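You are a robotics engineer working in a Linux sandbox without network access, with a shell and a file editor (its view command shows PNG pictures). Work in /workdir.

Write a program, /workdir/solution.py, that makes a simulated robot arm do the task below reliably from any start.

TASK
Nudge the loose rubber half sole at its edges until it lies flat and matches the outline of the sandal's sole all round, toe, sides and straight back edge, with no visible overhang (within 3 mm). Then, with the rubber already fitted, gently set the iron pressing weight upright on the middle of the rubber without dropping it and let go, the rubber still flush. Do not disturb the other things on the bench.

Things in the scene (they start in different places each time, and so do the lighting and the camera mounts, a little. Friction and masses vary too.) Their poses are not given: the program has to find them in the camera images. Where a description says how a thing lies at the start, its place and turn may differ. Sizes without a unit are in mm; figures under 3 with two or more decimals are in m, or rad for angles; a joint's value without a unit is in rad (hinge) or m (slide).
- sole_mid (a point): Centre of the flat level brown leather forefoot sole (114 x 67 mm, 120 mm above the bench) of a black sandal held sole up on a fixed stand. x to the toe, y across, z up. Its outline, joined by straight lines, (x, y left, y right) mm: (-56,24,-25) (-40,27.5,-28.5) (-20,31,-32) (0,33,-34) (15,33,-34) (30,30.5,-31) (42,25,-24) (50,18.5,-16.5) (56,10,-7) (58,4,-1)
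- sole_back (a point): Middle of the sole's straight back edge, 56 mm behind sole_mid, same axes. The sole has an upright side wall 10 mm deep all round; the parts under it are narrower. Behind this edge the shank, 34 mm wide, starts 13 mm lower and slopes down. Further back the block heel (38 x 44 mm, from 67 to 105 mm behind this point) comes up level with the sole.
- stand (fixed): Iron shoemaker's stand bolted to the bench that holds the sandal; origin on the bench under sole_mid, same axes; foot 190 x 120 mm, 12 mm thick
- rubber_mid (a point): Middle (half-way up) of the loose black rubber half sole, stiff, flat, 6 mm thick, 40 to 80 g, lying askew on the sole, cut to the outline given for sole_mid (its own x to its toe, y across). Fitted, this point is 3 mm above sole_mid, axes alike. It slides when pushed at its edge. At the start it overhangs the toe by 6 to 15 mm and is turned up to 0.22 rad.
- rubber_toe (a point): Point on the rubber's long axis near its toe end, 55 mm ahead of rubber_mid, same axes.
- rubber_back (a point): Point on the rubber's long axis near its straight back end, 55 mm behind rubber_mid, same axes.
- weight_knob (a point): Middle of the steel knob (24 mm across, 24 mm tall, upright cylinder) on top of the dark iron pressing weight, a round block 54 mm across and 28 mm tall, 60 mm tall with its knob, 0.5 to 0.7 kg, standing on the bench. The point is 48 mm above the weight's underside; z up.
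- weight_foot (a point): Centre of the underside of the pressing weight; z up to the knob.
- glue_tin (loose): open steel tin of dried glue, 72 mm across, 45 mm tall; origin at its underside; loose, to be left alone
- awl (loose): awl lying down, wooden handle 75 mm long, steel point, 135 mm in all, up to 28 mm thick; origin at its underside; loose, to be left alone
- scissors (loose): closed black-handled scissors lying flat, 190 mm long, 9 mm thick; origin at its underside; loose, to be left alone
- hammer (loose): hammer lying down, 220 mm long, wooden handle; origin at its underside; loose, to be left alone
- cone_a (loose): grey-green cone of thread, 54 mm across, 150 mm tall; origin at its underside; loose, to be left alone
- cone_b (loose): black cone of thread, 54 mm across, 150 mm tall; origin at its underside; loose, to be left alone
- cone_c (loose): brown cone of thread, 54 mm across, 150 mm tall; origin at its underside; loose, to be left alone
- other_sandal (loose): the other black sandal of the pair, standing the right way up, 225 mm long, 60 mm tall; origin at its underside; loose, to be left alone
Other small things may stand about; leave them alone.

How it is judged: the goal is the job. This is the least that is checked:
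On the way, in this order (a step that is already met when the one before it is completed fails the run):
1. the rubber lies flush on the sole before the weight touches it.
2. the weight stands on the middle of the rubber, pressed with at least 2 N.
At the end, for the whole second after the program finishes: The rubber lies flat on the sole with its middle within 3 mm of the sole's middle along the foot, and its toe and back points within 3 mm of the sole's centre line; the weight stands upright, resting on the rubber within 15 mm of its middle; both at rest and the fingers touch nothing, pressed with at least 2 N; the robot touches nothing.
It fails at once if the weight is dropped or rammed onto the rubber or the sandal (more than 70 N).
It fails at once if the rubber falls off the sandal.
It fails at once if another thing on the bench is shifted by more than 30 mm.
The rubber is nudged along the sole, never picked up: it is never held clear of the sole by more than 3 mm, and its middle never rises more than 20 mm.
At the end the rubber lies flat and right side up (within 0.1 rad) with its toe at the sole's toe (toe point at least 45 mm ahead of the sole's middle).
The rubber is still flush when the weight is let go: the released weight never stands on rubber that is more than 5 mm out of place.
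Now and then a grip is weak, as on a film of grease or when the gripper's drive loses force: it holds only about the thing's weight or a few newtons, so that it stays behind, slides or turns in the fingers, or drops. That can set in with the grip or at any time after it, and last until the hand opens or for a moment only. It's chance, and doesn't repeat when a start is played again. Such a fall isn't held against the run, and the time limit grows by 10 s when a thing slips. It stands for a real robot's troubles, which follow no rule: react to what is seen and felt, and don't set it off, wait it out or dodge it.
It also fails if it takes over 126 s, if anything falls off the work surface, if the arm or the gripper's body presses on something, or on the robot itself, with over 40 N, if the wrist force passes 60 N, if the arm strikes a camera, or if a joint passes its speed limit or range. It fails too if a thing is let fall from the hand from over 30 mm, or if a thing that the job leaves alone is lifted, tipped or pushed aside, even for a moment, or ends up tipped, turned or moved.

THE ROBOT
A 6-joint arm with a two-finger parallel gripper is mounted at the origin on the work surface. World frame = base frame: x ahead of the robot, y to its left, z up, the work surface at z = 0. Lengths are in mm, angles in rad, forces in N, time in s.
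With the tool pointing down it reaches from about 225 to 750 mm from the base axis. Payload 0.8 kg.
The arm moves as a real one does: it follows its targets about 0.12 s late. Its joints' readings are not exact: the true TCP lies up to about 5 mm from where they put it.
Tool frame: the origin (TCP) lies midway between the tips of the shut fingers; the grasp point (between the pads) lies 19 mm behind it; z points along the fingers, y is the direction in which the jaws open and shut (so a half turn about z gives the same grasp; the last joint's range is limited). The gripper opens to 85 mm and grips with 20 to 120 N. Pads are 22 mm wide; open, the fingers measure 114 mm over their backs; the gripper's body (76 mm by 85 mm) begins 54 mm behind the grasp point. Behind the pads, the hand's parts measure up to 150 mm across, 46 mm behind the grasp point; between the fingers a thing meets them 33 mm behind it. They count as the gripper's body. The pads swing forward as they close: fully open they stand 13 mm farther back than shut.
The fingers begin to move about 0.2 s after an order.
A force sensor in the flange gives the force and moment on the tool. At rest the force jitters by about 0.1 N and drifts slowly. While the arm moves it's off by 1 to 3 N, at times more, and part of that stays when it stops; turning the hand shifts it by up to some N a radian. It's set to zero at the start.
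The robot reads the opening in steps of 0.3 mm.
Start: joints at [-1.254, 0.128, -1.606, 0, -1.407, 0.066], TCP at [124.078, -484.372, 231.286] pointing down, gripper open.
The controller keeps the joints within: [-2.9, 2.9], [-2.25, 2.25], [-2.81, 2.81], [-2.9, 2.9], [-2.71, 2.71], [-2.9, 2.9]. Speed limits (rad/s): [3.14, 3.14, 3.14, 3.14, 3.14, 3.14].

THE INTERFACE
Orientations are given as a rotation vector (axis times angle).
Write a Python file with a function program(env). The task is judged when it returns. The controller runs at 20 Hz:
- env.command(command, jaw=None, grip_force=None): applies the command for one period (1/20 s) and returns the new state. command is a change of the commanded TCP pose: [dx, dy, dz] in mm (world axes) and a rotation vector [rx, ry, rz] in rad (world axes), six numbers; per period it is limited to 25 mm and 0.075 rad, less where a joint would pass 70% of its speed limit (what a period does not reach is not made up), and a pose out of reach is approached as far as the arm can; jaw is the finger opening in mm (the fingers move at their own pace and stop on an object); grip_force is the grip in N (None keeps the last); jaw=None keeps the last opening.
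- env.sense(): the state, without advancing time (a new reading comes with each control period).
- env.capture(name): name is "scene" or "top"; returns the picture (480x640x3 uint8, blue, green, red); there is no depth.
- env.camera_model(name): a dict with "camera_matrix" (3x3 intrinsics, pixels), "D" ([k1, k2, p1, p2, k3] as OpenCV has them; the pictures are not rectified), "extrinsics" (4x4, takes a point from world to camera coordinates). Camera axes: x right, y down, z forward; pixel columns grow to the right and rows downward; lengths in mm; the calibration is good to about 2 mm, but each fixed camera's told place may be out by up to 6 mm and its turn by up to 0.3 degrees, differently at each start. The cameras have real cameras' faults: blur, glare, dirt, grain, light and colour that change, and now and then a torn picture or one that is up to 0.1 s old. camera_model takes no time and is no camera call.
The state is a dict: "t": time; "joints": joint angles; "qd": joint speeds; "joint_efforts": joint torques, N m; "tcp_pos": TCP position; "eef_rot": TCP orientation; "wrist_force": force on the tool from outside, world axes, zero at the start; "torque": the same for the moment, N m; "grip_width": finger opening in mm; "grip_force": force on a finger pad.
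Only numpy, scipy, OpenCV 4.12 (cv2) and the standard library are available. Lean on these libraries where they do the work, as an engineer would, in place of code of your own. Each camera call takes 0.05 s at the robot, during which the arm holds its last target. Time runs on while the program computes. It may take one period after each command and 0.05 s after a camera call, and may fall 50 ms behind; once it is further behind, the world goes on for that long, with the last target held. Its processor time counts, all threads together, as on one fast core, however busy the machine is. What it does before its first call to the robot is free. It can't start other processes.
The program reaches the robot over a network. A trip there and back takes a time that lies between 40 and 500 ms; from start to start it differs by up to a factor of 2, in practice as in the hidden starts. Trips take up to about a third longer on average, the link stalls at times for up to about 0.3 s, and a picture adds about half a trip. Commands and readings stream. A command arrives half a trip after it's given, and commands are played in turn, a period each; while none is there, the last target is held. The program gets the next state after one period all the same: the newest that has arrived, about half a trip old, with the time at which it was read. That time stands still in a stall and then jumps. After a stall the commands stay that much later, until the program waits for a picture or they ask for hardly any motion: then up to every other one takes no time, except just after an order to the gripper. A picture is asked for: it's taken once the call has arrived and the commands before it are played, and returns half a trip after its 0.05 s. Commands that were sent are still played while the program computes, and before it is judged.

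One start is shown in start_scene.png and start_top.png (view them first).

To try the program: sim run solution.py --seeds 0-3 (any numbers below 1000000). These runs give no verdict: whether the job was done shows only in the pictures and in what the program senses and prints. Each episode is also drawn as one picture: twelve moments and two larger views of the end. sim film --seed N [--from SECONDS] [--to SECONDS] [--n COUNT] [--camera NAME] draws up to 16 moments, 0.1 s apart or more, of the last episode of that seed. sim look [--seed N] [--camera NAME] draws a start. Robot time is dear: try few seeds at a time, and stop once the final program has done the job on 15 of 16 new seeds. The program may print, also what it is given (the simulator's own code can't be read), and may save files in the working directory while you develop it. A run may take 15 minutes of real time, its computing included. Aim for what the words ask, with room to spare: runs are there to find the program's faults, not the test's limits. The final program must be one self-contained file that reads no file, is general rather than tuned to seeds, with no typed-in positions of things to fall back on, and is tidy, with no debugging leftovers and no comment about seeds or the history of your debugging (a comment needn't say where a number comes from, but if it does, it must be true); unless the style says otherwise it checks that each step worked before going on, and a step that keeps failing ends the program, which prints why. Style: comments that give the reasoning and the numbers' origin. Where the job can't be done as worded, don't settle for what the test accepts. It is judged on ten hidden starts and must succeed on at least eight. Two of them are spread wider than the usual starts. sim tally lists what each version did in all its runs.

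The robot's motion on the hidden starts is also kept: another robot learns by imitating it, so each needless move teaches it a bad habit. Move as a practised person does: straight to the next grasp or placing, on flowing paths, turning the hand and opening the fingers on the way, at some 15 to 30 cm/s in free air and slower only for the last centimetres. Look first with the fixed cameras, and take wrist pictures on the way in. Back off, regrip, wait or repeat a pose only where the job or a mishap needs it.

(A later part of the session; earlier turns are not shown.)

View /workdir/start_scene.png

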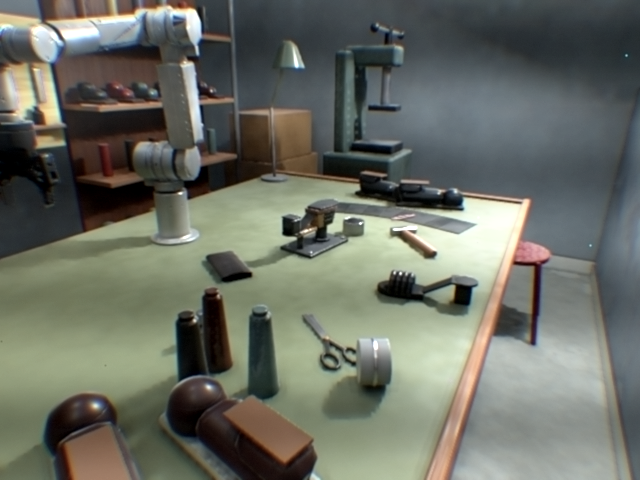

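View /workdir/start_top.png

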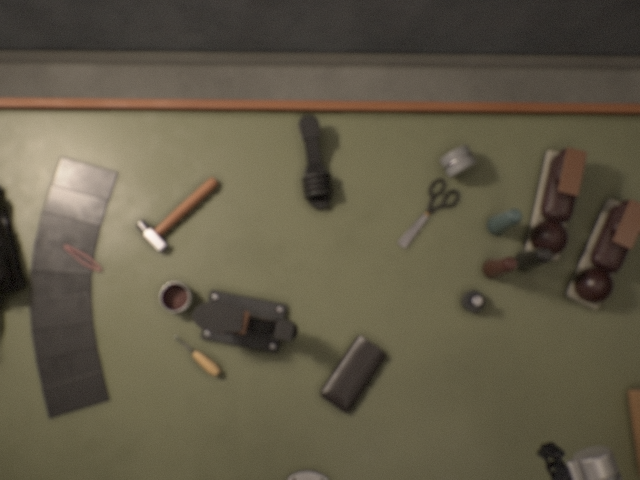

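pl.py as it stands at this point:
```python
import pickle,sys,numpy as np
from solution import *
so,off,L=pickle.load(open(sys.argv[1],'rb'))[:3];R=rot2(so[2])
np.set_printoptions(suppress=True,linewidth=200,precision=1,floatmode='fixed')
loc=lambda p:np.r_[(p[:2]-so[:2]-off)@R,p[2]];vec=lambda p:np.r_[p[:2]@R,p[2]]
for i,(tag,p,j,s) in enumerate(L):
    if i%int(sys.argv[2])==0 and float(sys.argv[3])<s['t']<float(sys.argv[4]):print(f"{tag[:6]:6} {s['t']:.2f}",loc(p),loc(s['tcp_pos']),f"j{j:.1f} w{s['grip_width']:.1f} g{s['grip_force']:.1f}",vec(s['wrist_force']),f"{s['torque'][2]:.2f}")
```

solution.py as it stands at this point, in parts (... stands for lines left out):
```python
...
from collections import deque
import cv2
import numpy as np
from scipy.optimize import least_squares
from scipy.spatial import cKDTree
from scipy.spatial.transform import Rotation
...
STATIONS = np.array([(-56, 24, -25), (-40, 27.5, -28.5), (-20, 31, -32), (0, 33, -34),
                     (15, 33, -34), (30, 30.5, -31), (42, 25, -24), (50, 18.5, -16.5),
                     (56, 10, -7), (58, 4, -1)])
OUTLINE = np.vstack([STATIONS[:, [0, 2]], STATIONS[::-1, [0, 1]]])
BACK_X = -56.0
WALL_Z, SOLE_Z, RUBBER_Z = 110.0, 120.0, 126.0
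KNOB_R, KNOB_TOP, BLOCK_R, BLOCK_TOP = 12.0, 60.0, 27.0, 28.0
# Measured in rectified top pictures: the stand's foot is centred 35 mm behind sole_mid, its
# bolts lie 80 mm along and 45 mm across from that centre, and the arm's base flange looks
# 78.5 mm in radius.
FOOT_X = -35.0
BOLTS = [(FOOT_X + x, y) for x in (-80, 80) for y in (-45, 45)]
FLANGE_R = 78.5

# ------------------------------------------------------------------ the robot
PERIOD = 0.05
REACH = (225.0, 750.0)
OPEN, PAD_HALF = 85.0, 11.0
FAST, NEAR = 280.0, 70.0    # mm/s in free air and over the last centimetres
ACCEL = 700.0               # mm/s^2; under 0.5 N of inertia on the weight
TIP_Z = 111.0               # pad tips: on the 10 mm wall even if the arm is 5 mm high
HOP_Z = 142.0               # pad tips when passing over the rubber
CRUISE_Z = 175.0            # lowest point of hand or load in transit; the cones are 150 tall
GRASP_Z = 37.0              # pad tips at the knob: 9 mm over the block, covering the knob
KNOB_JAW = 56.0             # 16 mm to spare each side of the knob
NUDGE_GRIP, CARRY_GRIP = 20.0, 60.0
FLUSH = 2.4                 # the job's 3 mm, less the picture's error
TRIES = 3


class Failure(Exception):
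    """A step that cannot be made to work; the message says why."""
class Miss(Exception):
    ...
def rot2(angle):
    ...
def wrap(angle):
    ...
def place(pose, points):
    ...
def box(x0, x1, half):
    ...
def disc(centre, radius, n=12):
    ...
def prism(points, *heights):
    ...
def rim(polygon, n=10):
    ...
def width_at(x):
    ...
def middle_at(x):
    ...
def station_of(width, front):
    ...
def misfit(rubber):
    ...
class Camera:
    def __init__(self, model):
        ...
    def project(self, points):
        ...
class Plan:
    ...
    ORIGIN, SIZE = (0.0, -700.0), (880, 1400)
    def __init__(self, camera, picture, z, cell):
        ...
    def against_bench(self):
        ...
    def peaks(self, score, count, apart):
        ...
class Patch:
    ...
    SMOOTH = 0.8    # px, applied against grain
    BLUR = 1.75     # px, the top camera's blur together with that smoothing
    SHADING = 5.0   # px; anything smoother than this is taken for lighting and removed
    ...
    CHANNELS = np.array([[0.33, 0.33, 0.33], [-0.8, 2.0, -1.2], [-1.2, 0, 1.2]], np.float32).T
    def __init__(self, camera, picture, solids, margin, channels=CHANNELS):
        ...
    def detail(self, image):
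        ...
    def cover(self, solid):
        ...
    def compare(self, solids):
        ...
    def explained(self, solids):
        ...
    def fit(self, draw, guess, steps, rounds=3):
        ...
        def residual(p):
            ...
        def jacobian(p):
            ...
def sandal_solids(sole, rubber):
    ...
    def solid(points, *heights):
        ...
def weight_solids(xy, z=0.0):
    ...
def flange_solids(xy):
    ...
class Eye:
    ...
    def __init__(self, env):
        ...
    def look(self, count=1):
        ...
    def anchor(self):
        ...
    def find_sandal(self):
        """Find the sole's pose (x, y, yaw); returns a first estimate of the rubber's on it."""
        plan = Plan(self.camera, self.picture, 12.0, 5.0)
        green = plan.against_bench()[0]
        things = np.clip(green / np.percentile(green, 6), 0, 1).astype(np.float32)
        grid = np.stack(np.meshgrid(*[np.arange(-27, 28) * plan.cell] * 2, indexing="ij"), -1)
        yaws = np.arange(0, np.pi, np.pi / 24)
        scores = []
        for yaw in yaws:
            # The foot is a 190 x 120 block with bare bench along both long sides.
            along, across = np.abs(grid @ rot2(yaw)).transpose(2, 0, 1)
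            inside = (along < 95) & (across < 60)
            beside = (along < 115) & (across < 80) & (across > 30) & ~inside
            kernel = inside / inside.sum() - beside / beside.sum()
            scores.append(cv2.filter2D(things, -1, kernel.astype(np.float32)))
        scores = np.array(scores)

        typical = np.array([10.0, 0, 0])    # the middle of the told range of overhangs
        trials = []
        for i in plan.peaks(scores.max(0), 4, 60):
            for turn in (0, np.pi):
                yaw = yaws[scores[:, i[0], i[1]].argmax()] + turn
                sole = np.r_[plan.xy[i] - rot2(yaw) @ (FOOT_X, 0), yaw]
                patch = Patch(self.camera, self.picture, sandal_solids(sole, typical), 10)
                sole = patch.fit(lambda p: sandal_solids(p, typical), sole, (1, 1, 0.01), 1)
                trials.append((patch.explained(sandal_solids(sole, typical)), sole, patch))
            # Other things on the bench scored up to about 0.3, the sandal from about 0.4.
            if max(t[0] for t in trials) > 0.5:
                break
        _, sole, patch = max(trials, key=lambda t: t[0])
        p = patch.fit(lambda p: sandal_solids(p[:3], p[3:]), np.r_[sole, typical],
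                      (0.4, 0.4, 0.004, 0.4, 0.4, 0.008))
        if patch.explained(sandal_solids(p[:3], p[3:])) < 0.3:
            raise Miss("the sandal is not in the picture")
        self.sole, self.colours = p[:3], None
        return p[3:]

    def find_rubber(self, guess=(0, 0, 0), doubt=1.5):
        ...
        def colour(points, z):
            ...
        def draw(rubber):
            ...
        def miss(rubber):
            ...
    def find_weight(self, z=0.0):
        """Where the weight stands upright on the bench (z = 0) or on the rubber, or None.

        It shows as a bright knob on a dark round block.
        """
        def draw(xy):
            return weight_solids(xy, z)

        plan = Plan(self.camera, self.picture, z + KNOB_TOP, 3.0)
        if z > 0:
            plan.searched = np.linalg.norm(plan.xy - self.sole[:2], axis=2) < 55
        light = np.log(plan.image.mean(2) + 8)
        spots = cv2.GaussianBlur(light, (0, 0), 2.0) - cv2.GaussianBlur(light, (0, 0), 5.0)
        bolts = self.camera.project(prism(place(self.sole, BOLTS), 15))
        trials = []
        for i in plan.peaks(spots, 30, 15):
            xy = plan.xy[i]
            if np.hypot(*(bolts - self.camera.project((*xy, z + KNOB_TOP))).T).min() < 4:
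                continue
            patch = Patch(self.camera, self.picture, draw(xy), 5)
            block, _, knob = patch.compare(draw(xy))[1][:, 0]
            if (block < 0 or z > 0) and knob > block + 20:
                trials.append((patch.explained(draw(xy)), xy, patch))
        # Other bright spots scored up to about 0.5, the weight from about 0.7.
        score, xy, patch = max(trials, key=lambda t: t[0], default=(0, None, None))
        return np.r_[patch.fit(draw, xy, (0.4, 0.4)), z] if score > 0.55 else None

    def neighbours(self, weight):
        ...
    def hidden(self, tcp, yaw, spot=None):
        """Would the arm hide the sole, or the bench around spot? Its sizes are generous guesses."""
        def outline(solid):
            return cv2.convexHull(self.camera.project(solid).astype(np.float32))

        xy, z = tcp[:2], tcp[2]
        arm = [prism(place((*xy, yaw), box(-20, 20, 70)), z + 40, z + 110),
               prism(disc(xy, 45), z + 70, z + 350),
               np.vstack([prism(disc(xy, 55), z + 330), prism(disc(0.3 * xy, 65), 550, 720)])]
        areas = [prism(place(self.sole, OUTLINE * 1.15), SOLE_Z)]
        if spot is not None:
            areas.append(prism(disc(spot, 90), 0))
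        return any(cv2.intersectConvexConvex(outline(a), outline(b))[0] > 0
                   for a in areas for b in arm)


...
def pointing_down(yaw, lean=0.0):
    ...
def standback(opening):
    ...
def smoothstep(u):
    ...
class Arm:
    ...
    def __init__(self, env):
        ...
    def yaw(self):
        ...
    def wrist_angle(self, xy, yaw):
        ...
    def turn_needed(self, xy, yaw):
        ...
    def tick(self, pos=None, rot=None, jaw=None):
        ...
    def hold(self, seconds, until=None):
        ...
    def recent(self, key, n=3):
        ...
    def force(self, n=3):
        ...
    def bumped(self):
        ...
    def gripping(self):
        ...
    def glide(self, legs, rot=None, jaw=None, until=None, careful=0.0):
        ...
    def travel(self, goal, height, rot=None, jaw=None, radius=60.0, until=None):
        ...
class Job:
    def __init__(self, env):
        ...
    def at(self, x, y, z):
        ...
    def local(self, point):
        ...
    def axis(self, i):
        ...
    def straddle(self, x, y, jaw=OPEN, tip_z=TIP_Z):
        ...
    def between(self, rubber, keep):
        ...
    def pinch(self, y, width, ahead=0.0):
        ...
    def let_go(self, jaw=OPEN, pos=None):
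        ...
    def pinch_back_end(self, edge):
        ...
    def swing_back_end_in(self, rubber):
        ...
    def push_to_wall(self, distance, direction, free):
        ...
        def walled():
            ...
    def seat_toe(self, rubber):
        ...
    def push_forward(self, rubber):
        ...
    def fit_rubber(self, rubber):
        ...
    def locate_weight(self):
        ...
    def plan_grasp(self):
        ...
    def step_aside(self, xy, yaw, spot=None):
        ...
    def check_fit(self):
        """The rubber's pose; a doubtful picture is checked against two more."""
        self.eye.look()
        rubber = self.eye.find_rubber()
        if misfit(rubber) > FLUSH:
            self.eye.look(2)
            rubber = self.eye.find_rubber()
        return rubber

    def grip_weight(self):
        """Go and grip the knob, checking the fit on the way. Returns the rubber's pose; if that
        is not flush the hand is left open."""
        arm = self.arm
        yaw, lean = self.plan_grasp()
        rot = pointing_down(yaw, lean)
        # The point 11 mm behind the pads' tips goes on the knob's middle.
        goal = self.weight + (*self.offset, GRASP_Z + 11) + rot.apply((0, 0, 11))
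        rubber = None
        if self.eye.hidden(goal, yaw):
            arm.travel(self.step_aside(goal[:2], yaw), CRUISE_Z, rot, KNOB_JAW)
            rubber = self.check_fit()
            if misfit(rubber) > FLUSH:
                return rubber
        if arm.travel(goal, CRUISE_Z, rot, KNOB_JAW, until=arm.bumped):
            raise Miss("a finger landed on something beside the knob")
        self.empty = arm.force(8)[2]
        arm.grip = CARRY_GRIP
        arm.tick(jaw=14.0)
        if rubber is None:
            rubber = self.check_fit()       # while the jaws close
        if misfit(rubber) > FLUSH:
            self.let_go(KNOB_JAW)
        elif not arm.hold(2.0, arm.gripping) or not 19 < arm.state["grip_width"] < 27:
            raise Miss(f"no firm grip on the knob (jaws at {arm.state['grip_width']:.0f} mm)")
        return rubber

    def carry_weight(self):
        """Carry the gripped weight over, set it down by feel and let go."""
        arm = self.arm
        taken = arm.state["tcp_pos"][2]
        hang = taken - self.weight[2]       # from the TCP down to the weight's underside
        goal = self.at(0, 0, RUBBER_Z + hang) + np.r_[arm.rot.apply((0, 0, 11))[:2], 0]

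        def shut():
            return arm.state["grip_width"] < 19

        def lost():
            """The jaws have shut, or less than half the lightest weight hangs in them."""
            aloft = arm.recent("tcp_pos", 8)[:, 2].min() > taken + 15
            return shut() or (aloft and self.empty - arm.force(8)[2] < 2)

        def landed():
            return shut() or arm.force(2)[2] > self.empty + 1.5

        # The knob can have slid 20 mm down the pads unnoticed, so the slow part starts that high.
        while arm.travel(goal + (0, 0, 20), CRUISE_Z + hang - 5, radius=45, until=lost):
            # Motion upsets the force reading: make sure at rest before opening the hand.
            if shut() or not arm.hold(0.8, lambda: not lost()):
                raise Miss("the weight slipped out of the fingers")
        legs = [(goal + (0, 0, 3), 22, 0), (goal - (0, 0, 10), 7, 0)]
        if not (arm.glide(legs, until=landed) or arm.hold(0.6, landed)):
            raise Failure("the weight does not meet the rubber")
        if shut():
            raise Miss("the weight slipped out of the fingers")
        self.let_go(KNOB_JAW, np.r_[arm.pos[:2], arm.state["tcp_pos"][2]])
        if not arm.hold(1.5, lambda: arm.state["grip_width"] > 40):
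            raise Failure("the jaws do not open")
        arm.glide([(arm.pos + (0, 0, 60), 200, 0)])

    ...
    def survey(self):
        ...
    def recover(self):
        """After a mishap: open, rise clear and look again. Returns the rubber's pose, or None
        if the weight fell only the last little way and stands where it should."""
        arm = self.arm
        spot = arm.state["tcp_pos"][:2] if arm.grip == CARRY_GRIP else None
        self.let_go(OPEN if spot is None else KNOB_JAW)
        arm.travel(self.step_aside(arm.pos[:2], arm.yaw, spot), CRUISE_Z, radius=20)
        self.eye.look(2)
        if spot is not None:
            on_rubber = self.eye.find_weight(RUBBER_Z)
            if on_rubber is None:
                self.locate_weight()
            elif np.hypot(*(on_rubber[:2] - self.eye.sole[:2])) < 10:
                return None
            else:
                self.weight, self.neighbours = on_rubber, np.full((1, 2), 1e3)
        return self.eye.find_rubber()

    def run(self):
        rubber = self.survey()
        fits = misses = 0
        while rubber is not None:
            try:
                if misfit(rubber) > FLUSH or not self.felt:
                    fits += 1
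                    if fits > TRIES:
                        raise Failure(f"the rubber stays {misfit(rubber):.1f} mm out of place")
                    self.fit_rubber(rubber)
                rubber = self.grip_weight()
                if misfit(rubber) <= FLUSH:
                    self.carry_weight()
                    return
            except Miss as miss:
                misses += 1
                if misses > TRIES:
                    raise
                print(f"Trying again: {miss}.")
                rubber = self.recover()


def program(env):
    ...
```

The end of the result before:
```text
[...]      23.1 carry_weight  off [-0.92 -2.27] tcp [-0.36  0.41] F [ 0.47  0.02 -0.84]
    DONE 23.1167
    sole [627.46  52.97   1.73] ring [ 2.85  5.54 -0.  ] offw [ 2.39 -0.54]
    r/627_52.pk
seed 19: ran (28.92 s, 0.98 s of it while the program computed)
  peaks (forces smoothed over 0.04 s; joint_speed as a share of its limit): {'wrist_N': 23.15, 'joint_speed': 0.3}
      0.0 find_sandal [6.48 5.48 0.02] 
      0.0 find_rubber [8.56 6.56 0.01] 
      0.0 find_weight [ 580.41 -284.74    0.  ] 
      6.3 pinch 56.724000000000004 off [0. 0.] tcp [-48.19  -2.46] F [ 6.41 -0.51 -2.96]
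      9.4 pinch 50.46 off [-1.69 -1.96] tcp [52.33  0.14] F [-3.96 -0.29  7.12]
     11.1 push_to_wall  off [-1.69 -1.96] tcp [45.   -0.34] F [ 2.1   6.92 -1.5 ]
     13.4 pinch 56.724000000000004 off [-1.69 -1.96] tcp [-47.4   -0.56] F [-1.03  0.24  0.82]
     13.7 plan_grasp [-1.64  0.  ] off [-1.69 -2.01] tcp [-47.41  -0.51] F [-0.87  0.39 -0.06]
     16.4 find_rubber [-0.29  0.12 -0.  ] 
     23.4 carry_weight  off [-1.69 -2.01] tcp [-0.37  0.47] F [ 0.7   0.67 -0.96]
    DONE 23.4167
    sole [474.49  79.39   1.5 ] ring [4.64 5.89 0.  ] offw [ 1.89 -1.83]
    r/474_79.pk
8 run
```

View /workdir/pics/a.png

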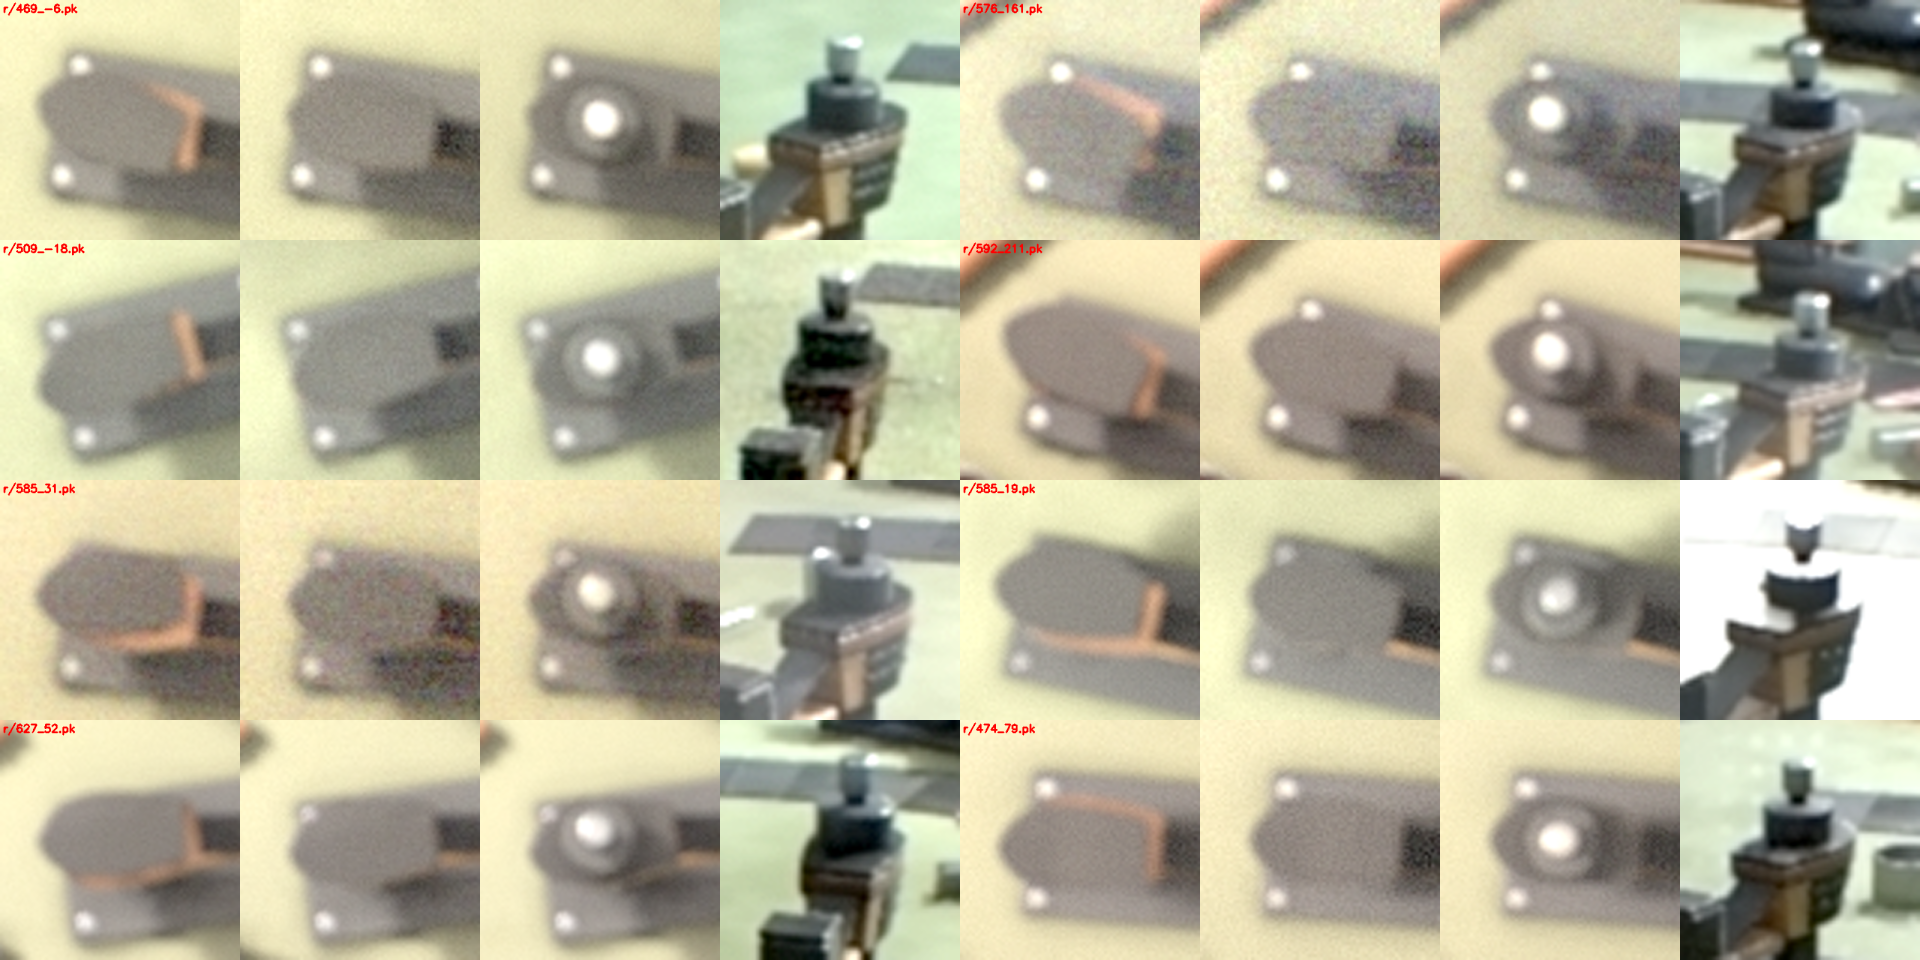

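```bash
cd /workdir; python3 pl.py r/592_211.pk 2 17.3 20.2; python3 pl.py r/588_234.pk 2 17.5 19.4; cat > df.py <<'E'
import pickle,glob,os,sys,cv2,numpy as np
R=[]
for f in sorted(glob.glob('r/*.pk'),key=os.path.getmtime)[-int(sys.argv[1]):]:
    P=pickle.load(open(f,'rb'))[3];a,b=[np.log(cv2.GaussianBlur(p.astype(np.float32).mean(2),(0,0),1.2)+10) for p in(P[0],P[-1])]
    d=a-b;d-=cv2.GaussianBlur(d,(0,0),6);R.append(np.clip(128+500*d,0,255).astype(np.uint8)[90:420,60:600])
R+=[R[0]*0]*(-len(R)%4);cv2.imwrite('pics/d.png',cv2.resize(np.vstack([np.hstack(R[i:i+4]) for i in range(0,len(R),4)]),None,fx=.88,fy=.88))
E
python3 df.py 20
```

View /workdir/pics/d.png

```text
grip_w 17.35 [-413.0  -87.4   37.0] [-413.5  -87.1   69.9] j56.0 w56.0 g0.0 [ 1.3  0.3 -0.7] 0.02
grip_w 18.00 [-413.0  -87.4   37.0] [-413.5  -87.6   37.6] j14.0 w44.2 g0.0 [0.4 1.1 0.3] -0.01
grip_w 18.08 [-413.0  -87.4   37.0] [-413.5  -87.7   37.6] j14.0 w31.7 g0.0 [0.5 1.2 0.2] 0.00
grip_w 18.21 [-413.0  -87.4   37.0] [-413.5  -87.7   37.9] j14.0 w21.9 g59.0 [1.0 2.2 5.2] 0.01
carry_ 18.27 [-413.0  -87.4   37.9] [-413.5  -87.7   37.9] j14.0 w21.9 g59.0 [0.9 2.2 5.0] -0.00
carry_ 18.41 [-413.0  -87.4   44.9] [-413.5  -87.7   37.7] j14.0 w22.6 g38.3 [ 0.8  0.4 -2.0] 0.01
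carry_ 18.50 [-413.0  -87.4   58.9] [-413.5  -87.7   37.7] j14.0 w23.0 g24.0 [ 0.8  1.4 -0.0] 0.02
carry_ 18.60 [-413.0  -87.4   79.9] [-413.5  -87.7   37.7] j14.0 w23.0 g23.6 [0.5 1.4 0.2] 0.02
carry_ 18.70 [-413.0  -87.4  107.0] [-413.5  -87.6   37.9] j14.0 w23.0 g23.3 [ 0.5 -0.7 -1.8] 0.01
carry_ 18.80 [-413.0  -87.4  135.0] [-413.5  -86.1   43.4] j14.0 w23.0 g19.2 [ 1.2 -0.1 -2.4] 0.02
carry_ 18.89 [-413.0  -87.4  160.4] [-413.5  -86.1   56.5] j14.0 w23.0 g10.5 [ 0.4  1.9 -1.6] 0.01
carry_ 19.00 [-411.8  -87.2  176.8] [-413.5  -87.1   79.7] j14.0 w13.9 g0.0 [ 0.7  0.8 -0.1] 0.02
carry_ 19.10 [-411.1  -87.0  179.7] [-413.5  -87.4  106.3] j14.0 w13.9 g0.0 [0.1 1.6 0.6] -0.00
let_go 19.20 [-411.1  -87.0  179.7] [-413.6  -87.9  133.5] j56.0 w13.9 g0.0 [1.5 1.9 0.2] 0.01
let_go 19.26 [-411.1  -87.0  179.7] [-413.6  -87.9  148.2] j56.0 w13.9 g0.0 [ 0.7  0.4 -0.5] 0.01
recove 19.36 [-414.6  -86.4  179.7] [-413.1  -88.1  169.7] j56.0 w13.9 g0.0 [0.8 0.4 2.0] 0.01
recove 19.51 [-424.9  -84.7  179.7] [-411.7  -87.9  180.6] j56.0 w13.9 g0.0 [ 0.8  0.7 -0.0] 0.02
recove 19.61 [-442.2  -81.7  179.7] [-411.6  -87.3  180.6] j56.0 w14.6 g0.0 [ 0.7  1.2 -0.1] -0.01
recove 19.67 [-466.3  -77.6  179.7] [-411.6  -87.2  180.5] j56.0 w22.3 g0.0 [ 0.5  0.8 -0.2] 0.02
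recove 19.78 [-492.2  -73.2  179.7] [-413.2  -87.0  180.4] j56.0 w39.7 g0.0 [ 0.7  0.5 -0.0] 0.01
recove 19.91 [-511.4  -69.9  179.7] [-424.5  -84.7  179.5] j56.0 w55.7 g0.0 [ 1.3  0.1 -0.2] 0.03
recove 20.00 [-523.7  -67.8  179.7] [-440.2  -82.0  179.5] j56.0 w56.0 g0.0 [1.8 0.6 0.1] 0.02
recove 20.10 [-529.0  -66.9  179.7] [-463.6  -78.1  179.8] j56.0 w56.0 g0.0 [1.8 1.4 0.3] 0.03
grip_w 18.23 [ 96.3 140.5  37.0] [ 96.1 140.1  38.1] j14.0 w21.9 g58.6 [1.4 1.2 6.3] -0.01
carry_ 18.32 [ 96.3 140.5  37.9] [ 96.1 140.1  38.1] j14.0 w21.9 g58.6 [1.5 1.3 6.4] -0.02
carry_ 18.43 [ 96.3 140.5  44.9] [ 96.1 140.1  38.0] j14.0 w23.0 g26.5 [0.9 0.4 0.4] 0.03
carry_ 18.51 [ 96.3 140.5  58.9] [ 96.1 140.1  37.9] j14.0 w23.3 g19.9 [1.1 0.0 1.4] 0.01
carry_ 18.62 [ 96.3 140.5  79.9] [ 96.1 140.1  37.9] j14.0 w23.3 g19.6 [ 1.2 -0.2  1.9] -0.02
carry_ 18.73 [ 96.3 140.5 107.0] [ 95.7 140.8  38.8] j14.0 w23.3 g18.8 [ 0.8 -1.4 -2.0] 0.02
carry_ 18.82 [ 96.3 140.5 135.0] [ 94.9 142.3  45.3] j14.0 w23.3 g14.7 [ 0.4 -1.2 -2.3] 0.01
carry_ 18.93 [ 96.3 140.5 160.5] [ 95.1 141.9  62.7] j14.0 w19.5 g0.0 [ 1.5  0.1 -0.5] 0.00
carry_ 19.02 [ 95.6 139.5 176.9] [ 95.4 141.3  85.5] j14.0 w13.9 g0.0 [-0.6  0.5 -0.1] 0.01
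carry_ 19.13 [ 95.2 138.9 179.8] [ 95.6 140.9 115.1] j14.0 w13.9 g0.0 [0.1 0.5 0.7] 0.00
let_go 19.23 [ 95.2 138.9 179.8] [ 95.7 140.6 142.8] j56.0 w13.9 g0.0 [ 1.5 -0.6 -0.7] 0.01
let_go 19.32 [ 95.2 138.9 179.8] [ 95.8 140.1 164.6] j56.0 w13.9 g0.0 [ 0.0 -0.9  0.2] 0.02
```

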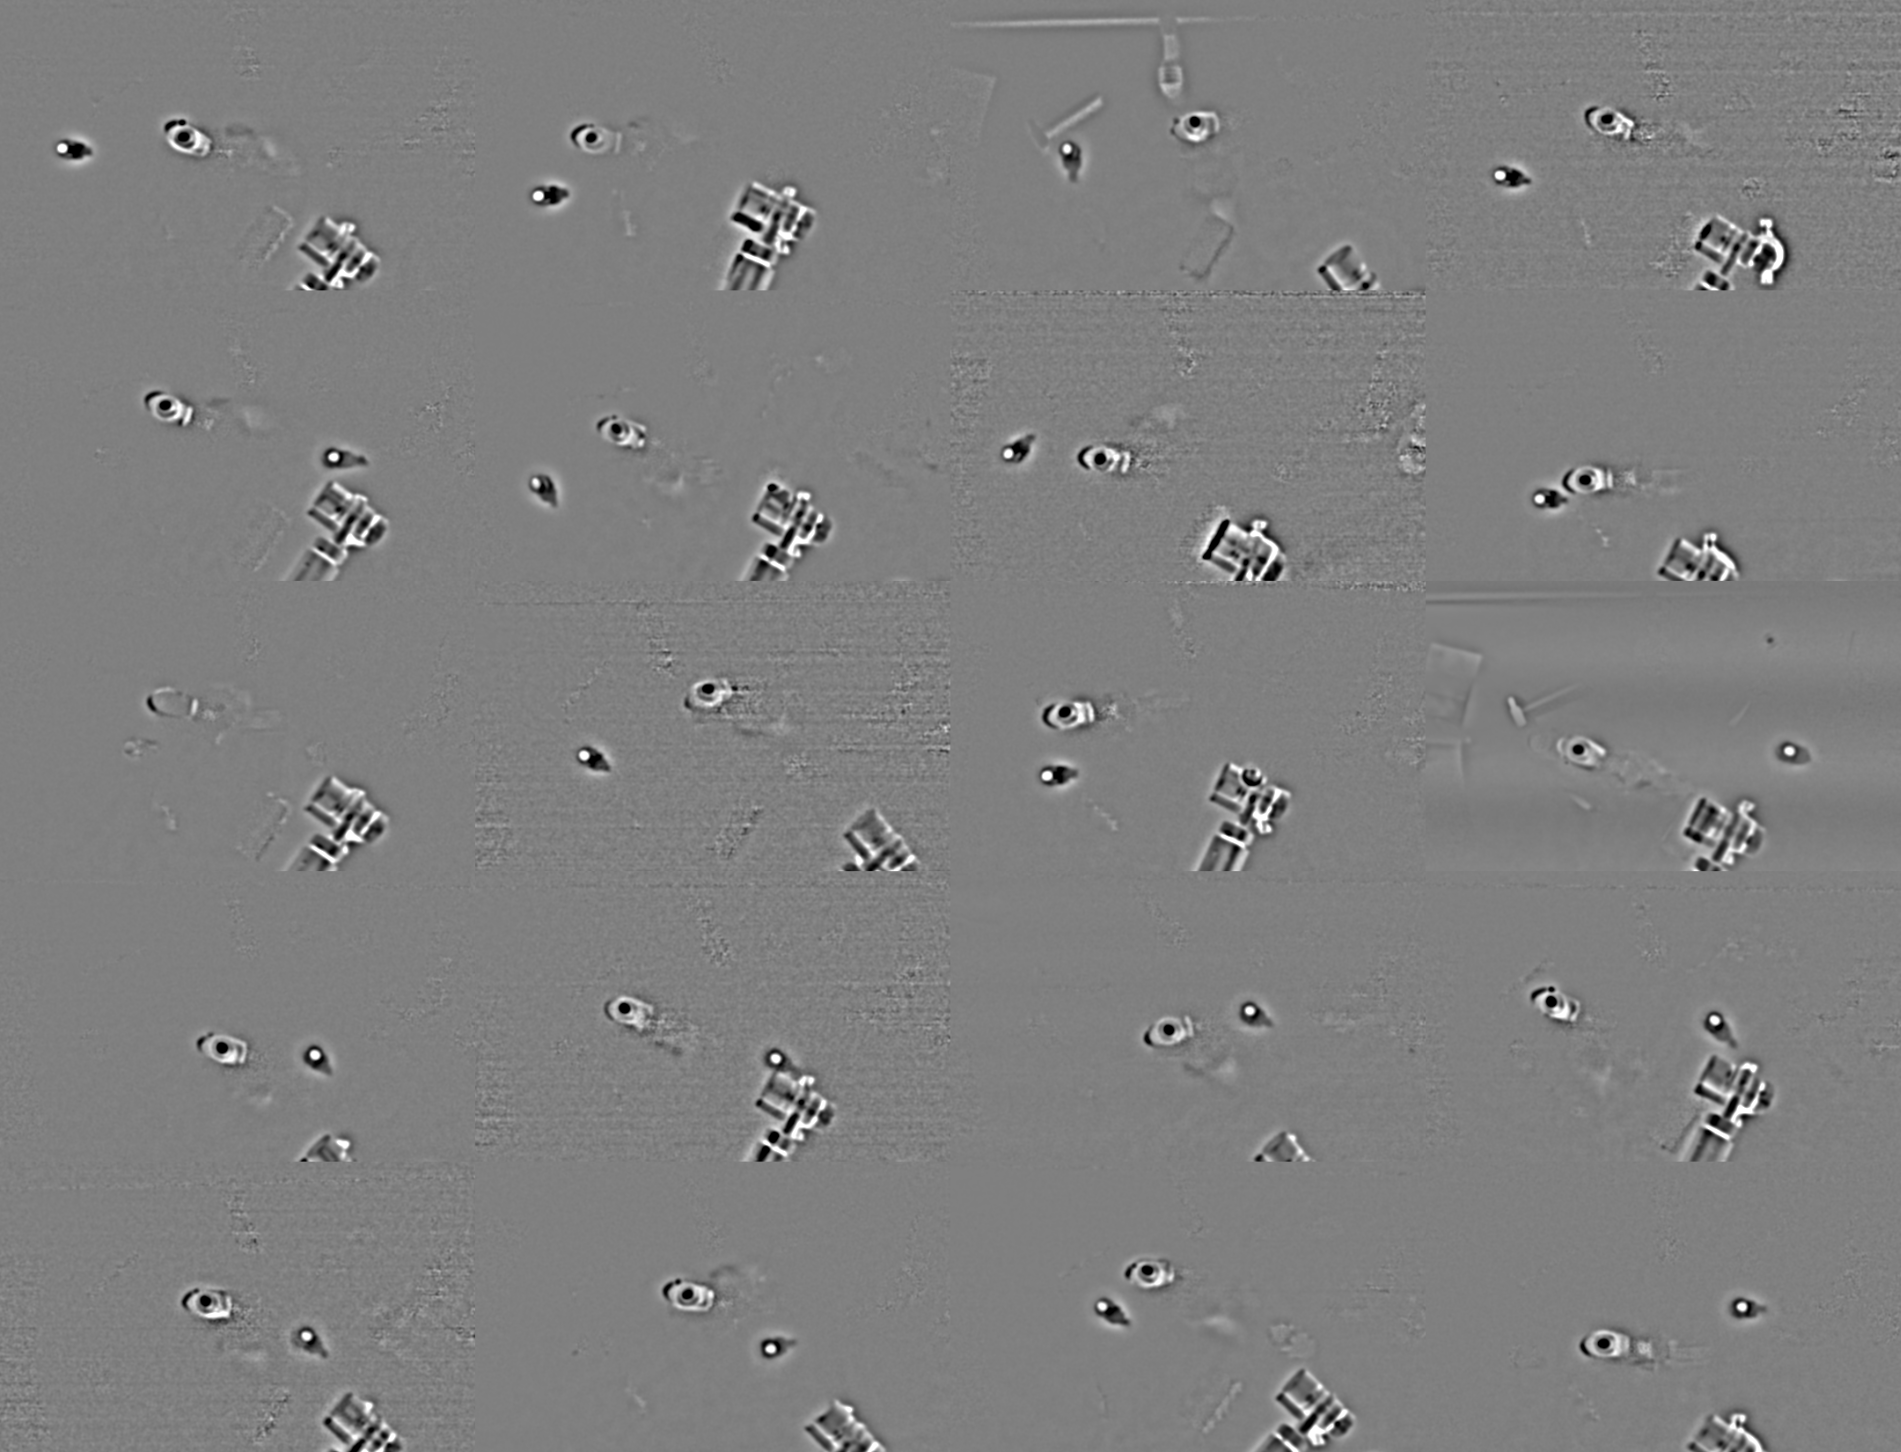

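```bash
cd /workdir; python3 - <<'E'
s=open('solution.py').read()
def rep(a,b):
    global s
    assert a in s,a
    s=s.replace(a,b)
def block(a,b,new):
    global s
    i=s.index(a);j=s.index(b,i);s=s[:i]+new+s[j:]
rep('''and the arm's base flange looks
# 78.5 mm in radius.''','''and the arm's base flange looks
# 79.5 mm in radius (the value at which picture and touch agree on average).''')
rep("FLANGE_R = 78.5","FLANGE_R = 79.5")
rep("p[3:])) < 0.3:","p[3:])) < 0.28:")
rep('''        # Other bright spots scored up to about 0.5, the weight from about 0.7.
''','''        # On the bench other spots scored under 0.5 and the weight over 0.7; on the rubber,
        # where the block hardly shows, about 0.2 and 0.5.
''')
rep("if score > 0.55 else None","if score > (0.35 if z > 0 else 0.53) else None")
rep("        if arm.travel(goal, CRUISE_Z, rot, KNOB_JAW, until=arm.bumped):","        if arm.travel(goal, max(CRUISE_Z, goal[2] + 60), rot, KNOB_JAW, until=arm.bumped):")
rep('''        arm.grip = CARRY_GRIP
        arm.tick(jaw=14.0)
        if rubber is None:''','''        self.close_on_knob()
        if rubber is None:''')
rep('''        elif not arm.hold(2.0, arm.gripping) or not 19 < arm.state["grip_width"] < 27:
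            raise Miss(f"no firm grip on the knob (jaws at {arm.state['grip_width']:.0f} mm)")
        return rubber
''','''        else:
            self.await_grip()
        return rubber

    def close_on_knob(self):
        self.arm.grip = CARRY_GRIP
        self.arm.tick(jaw=2 * KNOB_R - 10)      # tight enough for empty jaws to be told apart

    def await_grip(self):
        arm = self.arm
        if not arm.hold(2.0, arm.gripping) or not EMPTY_JAW < arm.state["grip_width"] < 27:
            raise Miss(f"no firm grip on the knob (jaws at {arm.state['grip_width']:.0f} mm)")

    def regrip(self, pos):
        """Put the barely lifted weight back, at the hand's earlier position, and grip afresh."""
        arm = self.arm
        print("The grip went weak: gripping again.")
        arm.glide([(pos, 25, 0)], until=lambda: arm.force(2)[2] > self.empty + 8)
        self.let_go(40.0)
        arm.glide([(pos, NEAR, 0)])
        arm.hold(1.0, lambda: arm.state["grip_width"] > 30)
        self.close_on_knob()
        self.await_grip()
''')
rep('''        taken = arm.state["tcp_pos"][2]
''','''        start, taken = arm.pos, arm.state["tcp_pos"][2]
''')
rep('''            return arm.state["grip_width"] < 19
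''','''            return arm.state["grip_width"] < EMPTY_JAW

        def weak():
            """The pads have lost force while the weight can still be put straight back."""
            return arm.state["grip_force"] < 0.7 * CARRY_GRIP and arm.pos[2] < taken + 16
''')
block("        while arm.travel(goal + (0, 0, 20)","        legs = [(goal + (0, 0, 3)",'''        for _ in range(2 * TRIES):
            if not arm.travel(goal + (0, 0, 20), CRUISE_Z + hang - 5, radius=45,
                              until=lambda: weak() or lost()):
                break
            if arm.pos[2] < taken + 35 and not shut():
                self.regrip(start)
            # Motion upsets the force reading: make sure at rest before opening the hand.
            elif shut() or not arm.hold(0.8, lambda: not lost()):
                raise Miss("the weight slipped out of the fingers")
        else:
            raise Failure("the grip on the weight keeps failing")
''')
rep("NUDGE_GRIP, CARRY_GRIP =","EMPTY_JAW = 19.0            # the gripped knob reads 22 mm; under this it is gone\nNUDGE_GRIP, CARRY_GRIP =")
block("        if spot is not None:\n            on_rubber","    def run",'''        rubber = self.eye.find_rubber()
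        if spot is None:
            return rubber
        on_rubber = self.eye.find_weight(RUBBER_Z)
        if on_rubber is None:
            self.locate_weight()
        elif misfit(rubber) > FLUSH:
            raise Failure("the weight fell on the rubber and knocked it out of place")
        elif np.hypot(*(on_rubber[:2] - self.eye.sole[:2])) < 10:
            return None
        else:
            self.weight, self.neighbours = on_rubber, np.empty((0, 2))
        return rubber

''')
open('solution.py','w').write(s)
E
python3 -c "
from scipy.spatial import cKDTree;import numpy as np;print(cKDTree(np.empty((0,2))).query(np.ones((2,2))))"
cat > fault.py <<'E'
# development-only fault: lose the weight once, in mid carry
_t2=Arm.tick;F=[0]
def tick2(self,pos=None,rot=None,jaw=None):
    j=JOB[0]
    if TAG[0]=='carry_weight' and F[0]==0:
        d=np.hypot(*(self.pos[:2]-j.weight[:2]));D=np.hypot(*j.local(self.pos))
        if COND: F[0]=1
    if 0<F[0]<8:
        F[0]+=1;jaw=34. if F[0]<8 else 14.
    _t2(self,pos,rot,jaw)
Arm.tick=tick2
E
(cat solution.py tail.py; sed 's/COND/d>25/' fault.py) > devf.py; sim run devf.py --seeds 13-14 | cut -c1-120 | grep -v -e swing_ -e printed -e pinch; (cat solution.py tail.py; sed 's/COND/D<3 and self.pos[2]<178/' fault.py) > devf.py; sim run devf.py --seeds 15 | cut -c1-120 | grep -v -e swing_ -e printed -e pinch; python3 - <<'E'
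import pickle,glob,os,cv2,numpy as np
cv2.imwrite('/workdir/pics/a.png',np.vstack([np.hstack([pickle.load(open(f,'rb'))[3][i] for i in(0,2,-1)]) for f in sorted(glob.glob('/workdir/r/*.pk'),key=os.path.getmtime)[-3:]]))
E
```

View /workdir/pics/a.png

```text
(array([inf, inf]), array([0, 0]))
seed 13: ran (28.77 s, 1.32 s of it while the program computed)
  peaks (forces smoothed over 0.04 s; joint_speed as a share of its limit): {'wrist_N': 9.84, 'joint_speed': 0.3}
      0.0 find_sandal [ 7.01  7.76 -0.23] 
      0.0 find_rubber [ 6.21  7.13 -0.28] 
      0.0 find_weight [ 451.97 -227.34    0.  ] 
     11.7 push_to_wall  off [-1.71 -0.51] tcp [45.2   0.08] F [ 2.58  8.2  -0.43]
     14.4 plan_grasp [-1.79  0.  ] off [-1.71 -0.48] tcp [-47.39  -0.52] F [-0.7  0.6 -0.8]
     17.2 find_rubber [-0.68 -0.13 -0.  ] 
    Trying again: the weight slipped out of the fingers.
     20.3 step_aside [482.94 226.19 207.8 ] off [-1.71 -0.48] tcp [-198.11   18.85] F [-0.01  0.76  0.17]
     21.5 find_rubber [-0.29 -0.06 -0.  ] 
     21.5 find_weight  
     21.5 find_weight  
    STOPPED no upright weight is in the picture
    sole [577.97 161.45   1.36] ring [3.97 4.27 0.  ] offw [ 0.11 -1.77]
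    r/577_161.pk
seed 14: ran (26.14 s, 1.18 s of it while the program computed)
  peaks (forces smoothed over 0.04 s; joint_speed as a share of its limit): {'wrist_N': 14.06, 'joint_speed': 0.21}
      0.0 find_sandal [9.96 1.23 0.07] 
      0.0 find_rubber [10.67  0.89  0.05] 
      0.0 find_weight [ 576.09 -234.65    0.  ] 
     10.8 push_to_wall  off [-1.66  3.04] tcp [43.98 -0.35] F [-1.27  8.    1.63]
     13.3 plan_grasp [-1.47  0.  ] off [-1.66  3.15] tcp [-47.46  -0.53] F [-1.93 -0.06  0.63]
     15.5 find_rubber [0.27 0.17 0.01] 
    Trying again: the weight slipped out of the fingers.
     19.2 step_aside [ 479.43 -183.61  206.83] off [-1.66  3.15] tcp [-13.47  -0.24] F [ 0.01 -0.07 -0.1 ]
     20.2 find_rubber [-0.16  0.25  0.02] 
     20.2 find_weight  
     20.2 find_weight  
    STOPPED no upright weight is in the picture
    sole [511.11 -18.79   1.84] ring [-4.65  4.09 -0.  ] offw [-2.59 -2.45]
    r/511_-18.pk
seed 13 drawn, picture: /workdir/pics/film_39_13.png
seed 14 drawn, picture: /workdir/pics/film_39_14.png
2 run
seed 15: ran (27.86 s, 1.18 s of it while the program computed)
  peaks (forces smoothed over 0.04 s; joint_speed as a share of its limit): {'wrist_N': 32.37, 'joint_speed': 0.31}
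      0.0 find_sandal [ 8.98 -0.5  -0.17] 
      0.0 find_rubber [ 9.55  0.06 -0.16] 
      0.0 find_weight [ 462.3 -256.2    0. ] 
     11.4 push_to_wall  off [-0.91  1.31] tcp [45.33 -0.25] F [1.11 7.32 2.69]
     14.0 plan_grasp [-1.71  0.  ] off [-0.91  1.38] tcp [-47.44  -0.51] F [-3.43 -0.95  1.33]
     16.3 find_rubber [-0.08 -0.1   0.  ] 
     22.1 carry_weight  off [-0.91  1.38] tcp [-0.27  0.49] F [ 0.2  -0.45 -0.29]
    DONE 22.15
    sole [470.8   -6.88   1.43] ring [-3.03  4.89 -0.  ] offw [-1.49 -0.7 ]
    r/470_-6.pk
seed 15 drawn, picture: /workdir/pics/film_40_15.png
1 run
```

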